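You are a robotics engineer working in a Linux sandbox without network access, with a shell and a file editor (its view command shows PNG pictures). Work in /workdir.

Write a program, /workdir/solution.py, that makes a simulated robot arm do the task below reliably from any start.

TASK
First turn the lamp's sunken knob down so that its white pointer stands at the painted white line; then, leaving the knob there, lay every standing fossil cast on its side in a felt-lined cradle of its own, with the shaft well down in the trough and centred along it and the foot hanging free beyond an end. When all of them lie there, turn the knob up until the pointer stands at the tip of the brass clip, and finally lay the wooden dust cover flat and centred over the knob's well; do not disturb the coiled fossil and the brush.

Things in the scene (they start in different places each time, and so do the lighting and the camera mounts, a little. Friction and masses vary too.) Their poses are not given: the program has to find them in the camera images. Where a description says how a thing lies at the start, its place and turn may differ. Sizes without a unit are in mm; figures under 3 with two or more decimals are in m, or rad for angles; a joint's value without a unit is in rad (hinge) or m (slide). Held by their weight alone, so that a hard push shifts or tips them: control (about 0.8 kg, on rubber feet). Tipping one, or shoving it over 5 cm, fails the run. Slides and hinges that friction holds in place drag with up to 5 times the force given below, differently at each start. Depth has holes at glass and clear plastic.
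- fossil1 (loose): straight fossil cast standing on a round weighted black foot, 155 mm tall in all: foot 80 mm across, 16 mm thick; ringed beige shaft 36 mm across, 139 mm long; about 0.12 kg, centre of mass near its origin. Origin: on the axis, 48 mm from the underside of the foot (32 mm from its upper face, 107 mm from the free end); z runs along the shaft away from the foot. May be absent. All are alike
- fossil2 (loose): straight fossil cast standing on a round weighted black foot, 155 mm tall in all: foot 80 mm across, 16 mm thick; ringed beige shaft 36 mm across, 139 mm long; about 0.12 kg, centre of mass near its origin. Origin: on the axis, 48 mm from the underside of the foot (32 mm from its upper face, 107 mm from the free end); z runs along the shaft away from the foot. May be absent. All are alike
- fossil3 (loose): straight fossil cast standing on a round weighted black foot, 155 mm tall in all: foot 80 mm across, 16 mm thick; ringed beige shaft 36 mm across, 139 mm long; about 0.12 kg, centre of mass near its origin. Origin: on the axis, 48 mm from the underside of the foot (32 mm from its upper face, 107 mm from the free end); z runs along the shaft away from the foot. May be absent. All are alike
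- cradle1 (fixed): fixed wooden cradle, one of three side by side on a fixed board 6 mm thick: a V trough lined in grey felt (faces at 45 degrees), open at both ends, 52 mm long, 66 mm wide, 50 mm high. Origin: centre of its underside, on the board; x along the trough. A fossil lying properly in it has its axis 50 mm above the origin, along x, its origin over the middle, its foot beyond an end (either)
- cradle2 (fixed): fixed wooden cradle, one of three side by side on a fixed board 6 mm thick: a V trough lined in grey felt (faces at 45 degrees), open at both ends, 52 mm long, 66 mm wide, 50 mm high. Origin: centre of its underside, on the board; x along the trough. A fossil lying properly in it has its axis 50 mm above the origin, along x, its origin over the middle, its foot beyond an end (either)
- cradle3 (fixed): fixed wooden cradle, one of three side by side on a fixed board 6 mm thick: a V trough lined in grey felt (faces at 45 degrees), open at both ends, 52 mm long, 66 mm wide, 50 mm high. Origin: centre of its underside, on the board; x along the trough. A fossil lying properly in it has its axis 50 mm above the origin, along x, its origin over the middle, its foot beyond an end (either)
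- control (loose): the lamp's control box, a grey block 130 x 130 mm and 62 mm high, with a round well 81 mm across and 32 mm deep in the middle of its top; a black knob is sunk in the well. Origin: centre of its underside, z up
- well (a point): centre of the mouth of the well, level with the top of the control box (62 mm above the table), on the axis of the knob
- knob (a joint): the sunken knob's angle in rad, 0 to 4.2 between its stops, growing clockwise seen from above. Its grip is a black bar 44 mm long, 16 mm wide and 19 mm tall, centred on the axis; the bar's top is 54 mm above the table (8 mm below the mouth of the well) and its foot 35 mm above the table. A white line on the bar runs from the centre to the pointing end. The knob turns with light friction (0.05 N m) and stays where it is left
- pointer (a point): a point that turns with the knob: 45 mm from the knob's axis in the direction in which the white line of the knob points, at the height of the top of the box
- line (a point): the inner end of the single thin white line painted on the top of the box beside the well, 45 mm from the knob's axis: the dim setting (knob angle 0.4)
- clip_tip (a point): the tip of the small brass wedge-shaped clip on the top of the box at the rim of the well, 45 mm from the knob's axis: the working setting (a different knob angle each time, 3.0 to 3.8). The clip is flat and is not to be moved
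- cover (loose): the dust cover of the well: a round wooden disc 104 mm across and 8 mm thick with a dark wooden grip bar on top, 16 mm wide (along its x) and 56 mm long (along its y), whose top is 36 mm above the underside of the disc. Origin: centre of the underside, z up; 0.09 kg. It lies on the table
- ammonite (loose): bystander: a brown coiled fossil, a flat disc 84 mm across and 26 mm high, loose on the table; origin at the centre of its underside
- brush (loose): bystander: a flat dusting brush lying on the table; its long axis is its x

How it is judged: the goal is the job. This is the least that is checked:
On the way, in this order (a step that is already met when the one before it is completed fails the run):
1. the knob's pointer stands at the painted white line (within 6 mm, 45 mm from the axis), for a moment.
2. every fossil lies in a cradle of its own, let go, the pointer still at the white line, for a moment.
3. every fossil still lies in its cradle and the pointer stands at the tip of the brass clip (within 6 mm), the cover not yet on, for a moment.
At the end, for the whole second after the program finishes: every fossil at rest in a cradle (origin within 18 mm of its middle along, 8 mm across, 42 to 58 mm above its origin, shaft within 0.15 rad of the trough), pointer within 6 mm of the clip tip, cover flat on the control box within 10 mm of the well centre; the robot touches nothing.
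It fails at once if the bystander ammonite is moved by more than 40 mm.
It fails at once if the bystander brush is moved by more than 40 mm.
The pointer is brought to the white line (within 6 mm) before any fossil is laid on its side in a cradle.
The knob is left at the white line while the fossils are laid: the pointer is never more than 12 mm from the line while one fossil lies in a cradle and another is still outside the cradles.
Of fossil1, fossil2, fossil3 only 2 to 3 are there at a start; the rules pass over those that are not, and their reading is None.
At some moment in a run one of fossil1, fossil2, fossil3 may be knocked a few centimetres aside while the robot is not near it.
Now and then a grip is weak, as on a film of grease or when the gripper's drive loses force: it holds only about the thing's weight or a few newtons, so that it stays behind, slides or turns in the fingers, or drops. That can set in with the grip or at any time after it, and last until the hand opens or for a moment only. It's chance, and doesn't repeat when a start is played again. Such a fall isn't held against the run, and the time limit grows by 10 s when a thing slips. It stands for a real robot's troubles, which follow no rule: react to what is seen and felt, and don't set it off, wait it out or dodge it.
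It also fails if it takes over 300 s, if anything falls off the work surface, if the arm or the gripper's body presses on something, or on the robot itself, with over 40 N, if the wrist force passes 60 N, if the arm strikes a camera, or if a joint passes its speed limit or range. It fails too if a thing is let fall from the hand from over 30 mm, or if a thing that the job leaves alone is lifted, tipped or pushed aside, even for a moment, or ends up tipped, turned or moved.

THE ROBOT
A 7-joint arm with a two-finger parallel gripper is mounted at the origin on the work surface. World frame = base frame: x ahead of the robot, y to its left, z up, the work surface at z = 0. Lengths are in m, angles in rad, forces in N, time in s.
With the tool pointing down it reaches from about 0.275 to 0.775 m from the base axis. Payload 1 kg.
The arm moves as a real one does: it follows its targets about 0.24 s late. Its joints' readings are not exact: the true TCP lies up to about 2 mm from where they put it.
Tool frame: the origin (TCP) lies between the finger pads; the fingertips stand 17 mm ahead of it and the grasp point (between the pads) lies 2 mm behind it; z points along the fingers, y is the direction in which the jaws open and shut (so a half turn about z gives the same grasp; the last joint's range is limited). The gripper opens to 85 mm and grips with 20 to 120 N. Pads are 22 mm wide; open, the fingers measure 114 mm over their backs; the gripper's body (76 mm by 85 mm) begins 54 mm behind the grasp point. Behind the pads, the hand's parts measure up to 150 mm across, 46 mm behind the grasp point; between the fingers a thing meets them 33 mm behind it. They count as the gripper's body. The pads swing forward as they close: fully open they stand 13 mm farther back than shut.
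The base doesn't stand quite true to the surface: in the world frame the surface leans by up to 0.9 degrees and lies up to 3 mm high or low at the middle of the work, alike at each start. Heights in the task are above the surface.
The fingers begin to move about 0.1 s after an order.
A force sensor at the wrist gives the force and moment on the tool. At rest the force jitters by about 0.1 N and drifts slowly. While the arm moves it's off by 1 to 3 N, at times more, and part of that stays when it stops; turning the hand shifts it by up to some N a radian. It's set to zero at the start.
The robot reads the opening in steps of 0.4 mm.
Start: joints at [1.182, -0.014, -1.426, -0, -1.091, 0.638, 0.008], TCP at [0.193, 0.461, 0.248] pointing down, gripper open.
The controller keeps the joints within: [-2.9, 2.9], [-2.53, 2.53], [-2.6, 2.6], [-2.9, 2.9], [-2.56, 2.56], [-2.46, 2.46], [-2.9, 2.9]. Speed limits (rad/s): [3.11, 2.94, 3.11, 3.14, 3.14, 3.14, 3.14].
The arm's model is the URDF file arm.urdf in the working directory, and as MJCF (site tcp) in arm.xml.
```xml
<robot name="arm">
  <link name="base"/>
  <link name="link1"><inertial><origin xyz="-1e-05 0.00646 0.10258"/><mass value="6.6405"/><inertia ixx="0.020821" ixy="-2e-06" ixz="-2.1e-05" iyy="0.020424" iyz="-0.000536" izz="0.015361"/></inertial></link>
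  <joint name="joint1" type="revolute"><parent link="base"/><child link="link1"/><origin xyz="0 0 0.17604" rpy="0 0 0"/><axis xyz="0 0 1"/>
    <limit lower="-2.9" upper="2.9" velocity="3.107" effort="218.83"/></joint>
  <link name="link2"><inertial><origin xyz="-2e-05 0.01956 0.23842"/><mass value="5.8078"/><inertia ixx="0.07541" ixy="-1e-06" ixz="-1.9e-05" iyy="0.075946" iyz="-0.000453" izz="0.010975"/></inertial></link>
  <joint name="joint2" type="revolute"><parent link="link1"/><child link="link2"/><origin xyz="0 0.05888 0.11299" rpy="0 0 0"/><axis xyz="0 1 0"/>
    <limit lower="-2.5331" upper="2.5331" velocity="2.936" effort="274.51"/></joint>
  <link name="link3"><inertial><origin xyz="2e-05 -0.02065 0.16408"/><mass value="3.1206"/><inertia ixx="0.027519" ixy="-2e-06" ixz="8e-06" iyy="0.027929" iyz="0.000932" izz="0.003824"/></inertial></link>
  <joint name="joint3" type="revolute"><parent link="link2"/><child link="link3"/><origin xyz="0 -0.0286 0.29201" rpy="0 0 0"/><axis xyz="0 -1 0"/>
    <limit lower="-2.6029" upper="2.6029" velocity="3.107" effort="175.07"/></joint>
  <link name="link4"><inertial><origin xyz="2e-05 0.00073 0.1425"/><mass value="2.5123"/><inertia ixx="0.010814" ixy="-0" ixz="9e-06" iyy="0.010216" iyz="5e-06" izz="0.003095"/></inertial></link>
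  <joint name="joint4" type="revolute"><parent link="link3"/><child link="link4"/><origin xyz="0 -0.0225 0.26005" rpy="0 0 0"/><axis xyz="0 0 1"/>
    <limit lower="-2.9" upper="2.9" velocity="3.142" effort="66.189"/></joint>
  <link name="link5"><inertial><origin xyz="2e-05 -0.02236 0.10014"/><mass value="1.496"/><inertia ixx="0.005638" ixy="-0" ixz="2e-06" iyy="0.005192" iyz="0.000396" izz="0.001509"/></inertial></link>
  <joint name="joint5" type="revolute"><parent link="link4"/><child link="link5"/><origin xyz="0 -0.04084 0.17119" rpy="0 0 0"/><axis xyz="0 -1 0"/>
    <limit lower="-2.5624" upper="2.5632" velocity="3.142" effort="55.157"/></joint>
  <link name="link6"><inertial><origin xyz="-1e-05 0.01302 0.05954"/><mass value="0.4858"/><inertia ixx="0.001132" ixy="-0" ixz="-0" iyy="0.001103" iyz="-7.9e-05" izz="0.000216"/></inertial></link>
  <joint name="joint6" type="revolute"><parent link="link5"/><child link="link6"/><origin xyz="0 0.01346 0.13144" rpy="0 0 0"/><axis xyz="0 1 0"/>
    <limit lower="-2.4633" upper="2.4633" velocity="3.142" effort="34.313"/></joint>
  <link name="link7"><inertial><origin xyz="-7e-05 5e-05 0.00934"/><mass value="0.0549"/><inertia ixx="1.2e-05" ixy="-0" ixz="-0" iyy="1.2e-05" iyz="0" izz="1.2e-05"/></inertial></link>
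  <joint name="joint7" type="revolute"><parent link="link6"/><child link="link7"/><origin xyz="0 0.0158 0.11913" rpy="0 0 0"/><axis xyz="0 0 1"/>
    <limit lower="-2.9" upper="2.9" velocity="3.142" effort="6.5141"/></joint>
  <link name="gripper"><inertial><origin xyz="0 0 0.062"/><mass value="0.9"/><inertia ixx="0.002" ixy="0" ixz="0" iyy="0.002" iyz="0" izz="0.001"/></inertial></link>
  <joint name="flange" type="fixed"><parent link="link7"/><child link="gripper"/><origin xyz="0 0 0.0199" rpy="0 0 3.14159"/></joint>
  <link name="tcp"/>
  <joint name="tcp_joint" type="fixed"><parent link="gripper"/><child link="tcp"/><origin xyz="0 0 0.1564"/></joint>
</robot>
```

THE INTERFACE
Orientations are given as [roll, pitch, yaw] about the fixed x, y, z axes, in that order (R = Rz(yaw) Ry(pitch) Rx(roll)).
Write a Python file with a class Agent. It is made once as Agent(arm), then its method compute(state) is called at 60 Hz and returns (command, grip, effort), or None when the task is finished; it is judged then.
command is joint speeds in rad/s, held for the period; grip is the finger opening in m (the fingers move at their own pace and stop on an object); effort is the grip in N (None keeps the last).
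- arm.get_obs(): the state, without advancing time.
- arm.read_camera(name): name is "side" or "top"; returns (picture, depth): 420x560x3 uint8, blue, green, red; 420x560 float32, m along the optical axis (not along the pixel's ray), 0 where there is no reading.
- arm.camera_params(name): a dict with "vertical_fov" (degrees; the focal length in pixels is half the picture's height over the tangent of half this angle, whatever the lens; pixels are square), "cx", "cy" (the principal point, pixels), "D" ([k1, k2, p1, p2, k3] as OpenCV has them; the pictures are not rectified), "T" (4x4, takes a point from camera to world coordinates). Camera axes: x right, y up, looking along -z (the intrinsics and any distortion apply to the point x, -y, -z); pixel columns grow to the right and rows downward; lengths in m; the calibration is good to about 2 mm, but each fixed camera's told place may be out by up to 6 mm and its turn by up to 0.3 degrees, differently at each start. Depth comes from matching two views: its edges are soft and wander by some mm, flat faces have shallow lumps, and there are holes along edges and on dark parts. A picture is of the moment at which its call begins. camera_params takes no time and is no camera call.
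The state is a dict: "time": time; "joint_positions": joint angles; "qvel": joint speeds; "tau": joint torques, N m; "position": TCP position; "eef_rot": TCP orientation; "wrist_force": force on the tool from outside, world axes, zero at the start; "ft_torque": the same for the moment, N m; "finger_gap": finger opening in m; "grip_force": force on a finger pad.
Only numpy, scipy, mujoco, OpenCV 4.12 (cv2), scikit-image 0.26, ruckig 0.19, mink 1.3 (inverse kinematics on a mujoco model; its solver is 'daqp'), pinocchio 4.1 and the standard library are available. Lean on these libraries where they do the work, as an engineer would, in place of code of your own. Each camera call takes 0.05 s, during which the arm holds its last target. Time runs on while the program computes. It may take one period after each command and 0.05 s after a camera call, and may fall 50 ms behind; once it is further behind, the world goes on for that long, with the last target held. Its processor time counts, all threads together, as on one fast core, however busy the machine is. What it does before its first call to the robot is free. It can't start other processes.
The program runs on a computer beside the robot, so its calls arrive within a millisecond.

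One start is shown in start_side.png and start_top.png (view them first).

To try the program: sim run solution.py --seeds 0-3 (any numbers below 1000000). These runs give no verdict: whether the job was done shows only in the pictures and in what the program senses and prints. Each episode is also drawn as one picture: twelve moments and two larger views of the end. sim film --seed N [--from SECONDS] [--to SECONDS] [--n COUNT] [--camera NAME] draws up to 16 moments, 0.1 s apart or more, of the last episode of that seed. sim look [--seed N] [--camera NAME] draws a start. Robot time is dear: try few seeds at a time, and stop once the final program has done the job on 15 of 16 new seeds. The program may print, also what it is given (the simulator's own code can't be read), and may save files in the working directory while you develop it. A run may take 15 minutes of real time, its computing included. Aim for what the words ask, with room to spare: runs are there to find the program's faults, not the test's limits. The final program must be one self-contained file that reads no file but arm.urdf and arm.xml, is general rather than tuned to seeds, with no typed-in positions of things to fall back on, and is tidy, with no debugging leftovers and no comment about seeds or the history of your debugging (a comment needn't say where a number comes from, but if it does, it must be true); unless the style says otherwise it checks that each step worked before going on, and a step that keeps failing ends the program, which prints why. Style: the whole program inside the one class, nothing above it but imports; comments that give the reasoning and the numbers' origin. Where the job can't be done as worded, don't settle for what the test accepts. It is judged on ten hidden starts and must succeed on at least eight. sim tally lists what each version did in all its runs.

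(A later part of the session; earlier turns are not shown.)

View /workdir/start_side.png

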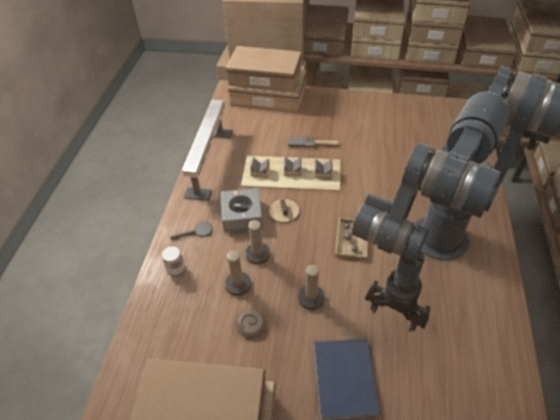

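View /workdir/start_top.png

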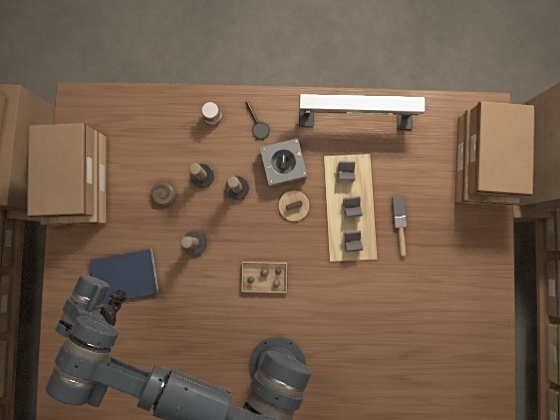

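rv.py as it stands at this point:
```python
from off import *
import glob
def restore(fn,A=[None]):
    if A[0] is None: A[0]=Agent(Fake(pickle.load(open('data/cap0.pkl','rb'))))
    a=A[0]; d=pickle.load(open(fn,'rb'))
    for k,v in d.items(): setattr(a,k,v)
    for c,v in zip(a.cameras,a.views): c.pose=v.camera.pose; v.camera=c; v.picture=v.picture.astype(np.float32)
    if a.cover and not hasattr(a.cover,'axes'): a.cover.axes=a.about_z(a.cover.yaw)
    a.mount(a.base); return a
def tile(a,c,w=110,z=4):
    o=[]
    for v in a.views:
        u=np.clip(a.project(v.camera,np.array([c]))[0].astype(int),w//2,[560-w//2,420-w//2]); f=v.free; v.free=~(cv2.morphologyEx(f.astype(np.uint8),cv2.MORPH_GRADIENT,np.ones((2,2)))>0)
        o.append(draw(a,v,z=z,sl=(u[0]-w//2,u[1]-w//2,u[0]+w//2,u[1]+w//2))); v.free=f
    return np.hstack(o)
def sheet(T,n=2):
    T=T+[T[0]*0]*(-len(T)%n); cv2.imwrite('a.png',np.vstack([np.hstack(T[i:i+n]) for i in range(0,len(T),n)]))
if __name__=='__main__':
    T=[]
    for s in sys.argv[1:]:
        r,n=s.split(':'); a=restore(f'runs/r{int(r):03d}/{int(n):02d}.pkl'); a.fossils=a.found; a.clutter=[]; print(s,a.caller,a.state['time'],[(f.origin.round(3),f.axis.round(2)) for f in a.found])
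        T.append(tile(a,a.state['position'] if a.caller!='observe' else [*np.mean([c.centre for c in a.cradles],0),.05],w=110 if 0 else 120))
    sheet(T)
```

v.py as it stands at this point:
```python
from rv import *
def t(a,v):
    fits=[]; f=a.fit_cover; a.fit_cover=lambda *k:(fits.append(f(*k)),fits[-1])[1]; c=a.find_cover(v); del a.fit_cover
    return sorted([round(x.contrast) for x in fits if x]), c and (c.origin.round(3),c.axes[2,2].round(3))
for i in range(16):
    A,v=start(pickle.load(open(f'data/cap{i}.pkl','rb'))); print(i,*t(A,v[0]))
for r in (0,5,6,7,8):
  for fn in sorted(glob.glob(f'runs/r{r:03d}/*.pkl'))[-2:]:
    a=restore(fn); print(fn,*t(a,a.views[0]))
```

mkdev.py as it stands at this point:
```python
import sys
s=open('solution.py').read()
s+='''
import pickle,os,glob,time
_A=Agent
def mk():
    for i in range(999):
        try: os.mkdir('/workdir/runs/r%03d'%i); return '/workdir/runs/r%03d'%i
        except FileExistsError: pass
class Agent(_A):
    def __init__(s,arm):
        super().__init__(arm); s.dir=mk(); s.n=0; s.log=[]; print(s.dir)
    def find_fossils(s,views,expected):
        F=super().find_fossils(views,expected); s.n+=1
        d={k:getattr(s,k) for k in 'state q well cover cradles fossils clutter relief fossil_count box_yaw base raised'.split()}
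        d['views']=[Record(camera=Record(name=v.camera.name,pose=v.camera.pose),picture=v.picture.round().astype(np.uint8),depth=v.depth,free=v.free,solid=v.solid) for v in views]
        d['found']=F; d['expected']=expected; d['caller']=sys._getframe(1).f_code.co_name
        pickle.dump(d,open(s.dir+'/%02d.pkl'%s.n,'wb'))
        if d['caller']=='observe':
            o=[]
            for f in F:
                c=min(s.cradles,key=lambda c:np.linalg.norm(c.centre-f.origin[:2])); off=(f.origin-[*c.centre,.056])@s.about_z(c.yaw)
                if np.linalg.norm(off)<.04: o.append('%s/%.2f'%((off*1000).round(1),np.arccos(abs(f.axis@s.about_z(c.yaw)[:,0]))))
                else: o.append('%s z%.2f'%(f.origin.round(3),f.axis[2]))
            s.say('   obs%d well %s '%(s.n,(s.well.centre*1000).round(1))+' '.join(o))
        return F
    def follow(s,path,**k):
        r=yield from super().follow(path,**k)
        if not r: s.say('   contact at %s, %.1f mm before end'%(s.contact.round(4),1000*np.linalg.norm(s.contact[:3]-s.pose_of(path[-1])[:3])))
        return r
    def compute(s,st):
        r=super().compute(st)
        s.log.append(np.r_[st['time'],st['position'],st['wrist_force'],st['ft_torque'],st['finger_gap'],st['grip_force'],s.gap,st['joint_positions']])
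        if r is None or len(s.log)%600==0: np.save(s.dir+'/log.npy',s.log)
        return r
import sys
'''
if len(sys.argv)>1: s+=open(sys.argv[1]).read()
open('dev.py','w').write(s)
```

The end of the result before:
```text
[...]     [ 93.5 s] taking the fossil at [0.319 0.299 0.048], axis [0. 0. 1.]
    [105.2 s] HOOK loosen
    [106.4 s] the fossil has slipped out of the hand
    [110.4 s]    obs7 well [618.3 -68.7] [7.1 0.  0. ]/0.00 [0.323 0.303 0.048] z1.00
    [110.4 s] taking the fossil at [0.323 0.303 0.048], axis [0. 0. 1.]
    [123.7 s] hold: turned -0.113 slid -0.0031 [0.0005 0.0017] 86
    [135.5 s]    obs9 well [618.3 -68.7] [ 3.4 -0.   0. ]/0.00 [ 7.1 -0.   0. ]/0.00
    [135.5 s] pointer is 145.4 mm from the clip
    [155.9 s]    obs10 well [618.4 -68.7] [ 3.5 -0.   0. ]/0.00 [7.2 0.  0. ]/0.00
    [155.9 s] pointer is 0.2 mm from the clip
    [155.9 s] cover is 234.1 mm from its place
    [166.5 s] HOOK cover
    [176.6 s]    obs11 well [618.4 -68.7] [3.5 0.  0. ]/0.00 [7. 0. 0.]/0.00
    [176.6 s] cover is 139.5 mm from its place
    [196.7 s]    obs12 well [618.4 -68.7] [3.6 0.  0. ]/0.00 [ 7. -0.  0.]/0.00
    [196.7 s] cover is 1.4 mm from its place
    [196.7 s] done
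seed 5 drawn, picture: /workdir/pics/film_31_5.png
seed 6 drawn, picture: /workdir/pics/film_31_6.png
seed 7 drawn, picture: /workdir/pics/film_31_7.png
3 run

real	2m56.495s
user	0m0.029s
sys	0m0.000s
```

```bash
cd /workdir; python3 - <<'E'
s=open('mkdev.py').read()
s=s.replace("    def follow(s,path","""    def see_hold(s,hold):
        s.n+=1; V=[]; lk=s.look; s.look=lambda n:(V.append(lk(n)),V[-1])[1]; h=super().see_hold(hold); del s.look
        d={k:getattr(s,k) for k in 'state q well cover cradles fossils clutter relief fossil_count box_yaw base raised'.split()}
        d['views']=[Record(camera=Record(name=v.camera.name,pose=v.camera.pose),picture=v.picture.round().astype(np.uint8),depth=v.depth,free=v.free,solid=v.solid) for v in V[0]]
        p,R=s.frame_of(s.q); d['hold']=hold; d['caller']='see_hold'; d['found']=[Record(origin=p+R@h.origin,axis=R@s.hold_axis(h.angle))] if h else []
        pickle.dump(d,open(s.dir+'/%02d.pkl'%s.n,'wb')); s.say('   shot%d'%s.n); return h
    def follow(s,path""")
open('mkdev.py','w').write(s)
E
cat > v.py <<'E'
from rv import *
T=[]
for r,n in ((9,9),(10,7),(11,11),(9,3),(11,3),(9,10)):
    a=restore(f'runs/r{r:03d}/{n:02d}.pkl'); a.fossils=a.found; a.clutter=[]; print(a.cover.origin.round(3),a.cover.axes[:,2].round(2),a.cover.contrast)
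    T.append(tile(a,a.cover.origin if n>3 else a.found[0].origin))
sheet(T)
for r,a,b in ((11,73,81),(10,74,82)):
  L=np.load(f'runs/r{r:03d}/log.npy'); print()
  for r in L[(L[:,0]>a)&(L[:,0]<b)][::20]: print('%.2f'%r[0],(r[1:4]*1000).round(1),r[4:7].round(1),r[7:10].round(2),round(r[10]*1000,1),round(r[11],1),r[12],r[-1].round(2))
E
python3 v.py; sim film --seed 7 --from 73 --to 88 --n 12
```

View /workdir/a.png

```text
[0.543 0.026 0.035] [-0.73 -0.01  0.69] 868.6937903077043
[ 0.528 -0.066  0.   ] [0. 0. 1.] 1219.7017429641423
[ 0.498 -0.035  0.   ] [0. 0. 1.] 1419.3258170771774
[0.433 0.074 0.   ] [0. 0. 1.] 1355.9654124654348
[0.434 0.061 0.   ] [0. 0. 1.] 1504.106755967911
[0.614 0.027 0.062] [0. 0. 1.] 1394.4290020027515

73.02 [528.5 224.6  65.8] [-0.6 -1.8 -0.1] [-0.03  0.13 -0.02] 74.9 0.0 0.075 0.55
73.35 [531.5 224.4  49.7] [-1.1 -2.1  0.3] [-0.03  0.13 -0.03] 74.9 0.0 0.075 0.55
73.68 [534.5 224.1  33.6] [-0.9 -1.2 -0.7] [-0.04  0.14 -0.03] 74.9 0.0 0.075 0.55
74.02 [536.2 223.9  23.4] [ 0.1 -2.   0.2] [-0.04  0.12 -0.02] 74.9 0.0 0.075 0.55
74.35 [536.8 224.   22.1] [-0.4 -2.   0.3] [-0.03  0.12 -0.02] 74.9 0.0 0.075 0.55
74.68 [536.7 224.   21.8] [-0.2 -2.1  0.2] [-0.03  0.13 -0.02] 74.9 0.0 0.075 0.55
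75.02 [536.7 224.   21.7] [-0.4 -2.   0.3] [-0.04  0.12 -0.04] 49.8 0.0 0.0 0.55
75.35 [536.9 224.1  21.8] [-0.6 -2.   2.5] [-0.06  0.09 -0.08] 34.4 59.5 0.0 0.55
75.68 [535.  223.   22.7] [ 0.2 -2.2 -0.7] [-0.01  0.11 -0.01] 35.9 7.0 0.0 0.55
76.02 [537.7 223.2  80.7] [-1.  -2.7 -0.3] [-0.02  0.22 -0.01] 34.0 62.7 0.0 0.54
76.35 [538.8 224.4 160.2] [-2.  -2.5 -0.2] [-0.04  0.23 -0.02] 34.0 62.7 0.0 0.52
76.68 [537.8 224.2 203.4] [-0.8 -2.  -0.8] [-0.05  0.22 -0.03] 34.0 62.7 0.0 0.51
77.02 [538.9 219.7 208.9] [-0.9 -1.7 -1.6] [ 0.02  0.27 -0.01] 34.0 62.7 0.0 0.52
77.35 [562.2 170.7 211.2] [-0.6 -3.1 -1.3] [ 0.02  0.3  -0.03] 34.0 62.8 0.0 0.61
77.68 [588.2  94.8 211.1] [-1.6 -1.7 -1.5] [ 0.09  0.31 -0.04] 34.0 62.8 0.0 0.76
78.02 [604.3  13.4 213.2] [-1.4 -1.1  2.2] [ 0.2   0.31 -0.05] 34.0 62.8 0.0 0.92
78.35 [609.5 -69.6 216.2] [-2.  -3.3 -1.5] [ 0.3   0.29 -0.05] 34.0 62.8 0.0 1.09
78.68 [ 601.2 -152.5  211.9] [-2.  -2.3 -2.9] [ 0.41  0.26 -0.07] 34.0 62.8 0.0 1.25
79.02 [ 586.9 -222.   211.8] [-3.3 -1.4 -1.5] [ 0.45  0.18 -0.08] 34.0 62.8 0.0 1.37
79.35 [ 582.3 -242.5  210.2] [-2.5 -1.6 -0.8] [ 0.52  0.13 -0.07] 34.0 62.8 0.0 1.41
79.98 [ 581.8 -244.9  209.9] [-2.  -1.3 -0.7] [ 0.51  0.13 -0.07] 34.0 62.8 0.0 1.42
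80.32 [ 582.  -247.2  211.8] [-2.1 -2.1 -0.8] [ 0.52  0.15 -0.08] 34.0 62.8 0.0 1.43
80.65 [ 582.3 -247.1  207.5] [-2.3 -1.6 -0.9] [ 0.58  0.13 -0.06] 34.0 62.8 0.0 1.49
80.98 [ 582.4 -248.   209.3] [-2.5 -1.1 -0.5] [ 0.55  0.14 -0.09] 34.0 62.8 0.0 1.5

74.01 [450.1 359.4 116.4] [-1.  -2.5 -2.1] [-0.62 -0.28  0.11] 74.9 0.0 0.075 0.88
74.34 [445.3 374.4 112.5] [-1.2 -2.  -2. ] [-0.62 -0.27  0.1 ] 74.9 0.0 0.075 0.87
74.67 [442.3 383.8 110.4] [-1.3 -2.5 -1.7] [-0.6  -0.27  0.12] 74.9 0.0 0.075 0.87
75.01 [442.  385.2 110.1] [-1.2 -2.6 -1.9] [-0.61 -0.3   0.13] 74.9 0.0 0.075 0.87
75.34 [441.9 385.4 110. ] [-1.3 -2.7 -2.1] [-0.61 -0.29  0.13] 74.9 0.0 0.075 0.87
75.67 [441.9 385.5 110. ] [-1.3 -2.6 -2.1] [-0.62 -0.31  0.14] 49.8 0.0 0.0 0.87
76.01 [442.  385.6 110.1] [-1.8 -3.7  2.3] [ 0.07 -0.09  0.29] 34.4 60.8 0.0 0.87
76.34 [441.8 385.7 111.6] [-0.6 -2.5 -4.6] [-0.97 -0.43  0.09] 34.4 60.6 0.0 0.88
76.67 [441.2 386.9 162.5] [-1.  -2.3 -4.2] [-0.85 -0.39  0.1 ] 34.4 60.6 0.0 0.96
77.01 [441.9 386.  202.7] [-1.2 -2.6 -3.3] [-0.83 -0.37  0.12] 34.4 60.6 0.0 1.02
77.34 [444.4 379.8 207. ] [-1.9 -2.2 -3.3] [-0.87 -0.36  0.16] 34.4 60.6 0.0 1.04
77.67 [474.9 335.  209. ] [-0.8 -1.8 -4.4] [-0.81 -0.3   0.12] 34.4 60.6 0.0 1.12
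78.01 [512.8 264.5 208.5] [-1.6 -5.2 -2.9] [-0.74 -0.23  0.15] 34.4 60.6 0.0 1.21
78.34 [541.2 186.6 207.9] [-2.  -3.8 -4.1] [-0.61 -0.16  0.17] 34.4 60.5 0.0 1.29
78.67 [558.2 105.  207.4] [-2.2 -4.1 -2.7] [-0.45 -0.08  0.17] 34.4 62.6 0.0 1.35
79.01 [561.8  19.3 207.4] [ 1.9 -5.  -1.8] [-0.27 -0.01  0.17] 34.4 62.6 0.0 1.4
79.34 [557.3 -64.1 211.2] [-0.5 -5.2 -1.5] [-0.08  0.03  0.19] 34.4 62.6 0.0 1.45
79.67 [ 538.5 -145.2  211.2] [-2.2 -4.6 -0.5] [0.14 0.05 0.17] 34.4 62.6 0.0 1.52
80.01 [ 509.8 -215.1  211. ] [-1.5 -6.3 -0.2] [0.28 0.06 0.15] 34.4 62.6 0.0 1.61
80.34 [ 497.6 -240.1  210.5] [-1.5 -5.1  0.8] [0.37 0.05 0.15] 34.4 62.6 0.0 1.65
80.67 [ 496.5 -241.9  209.6] [-1.4 -5.6  0.6] [0.37 0.04 0.17] 34.4 62.6 0.0 1.65
81.31 [ 496.3 -242.1  209.4] [-1.4 -5.7  0.4] [0.38 0.03 0.16] 34.4 62.6 0.0 1.65
81.64 [ 496.4 -242.7  211.3] [-1.8 -6.3 -0.1] [0.4  0.05 0.15] 34.4 62.6 0.0 1.67
81.97 [ 498.1 -240.8  212.3] [-1.9 -5.2  0.7] [0.51 0.05 0.15] 34.4 62.6 0.0 1.78
picture: /workdir/pics/part_0_7.png
```

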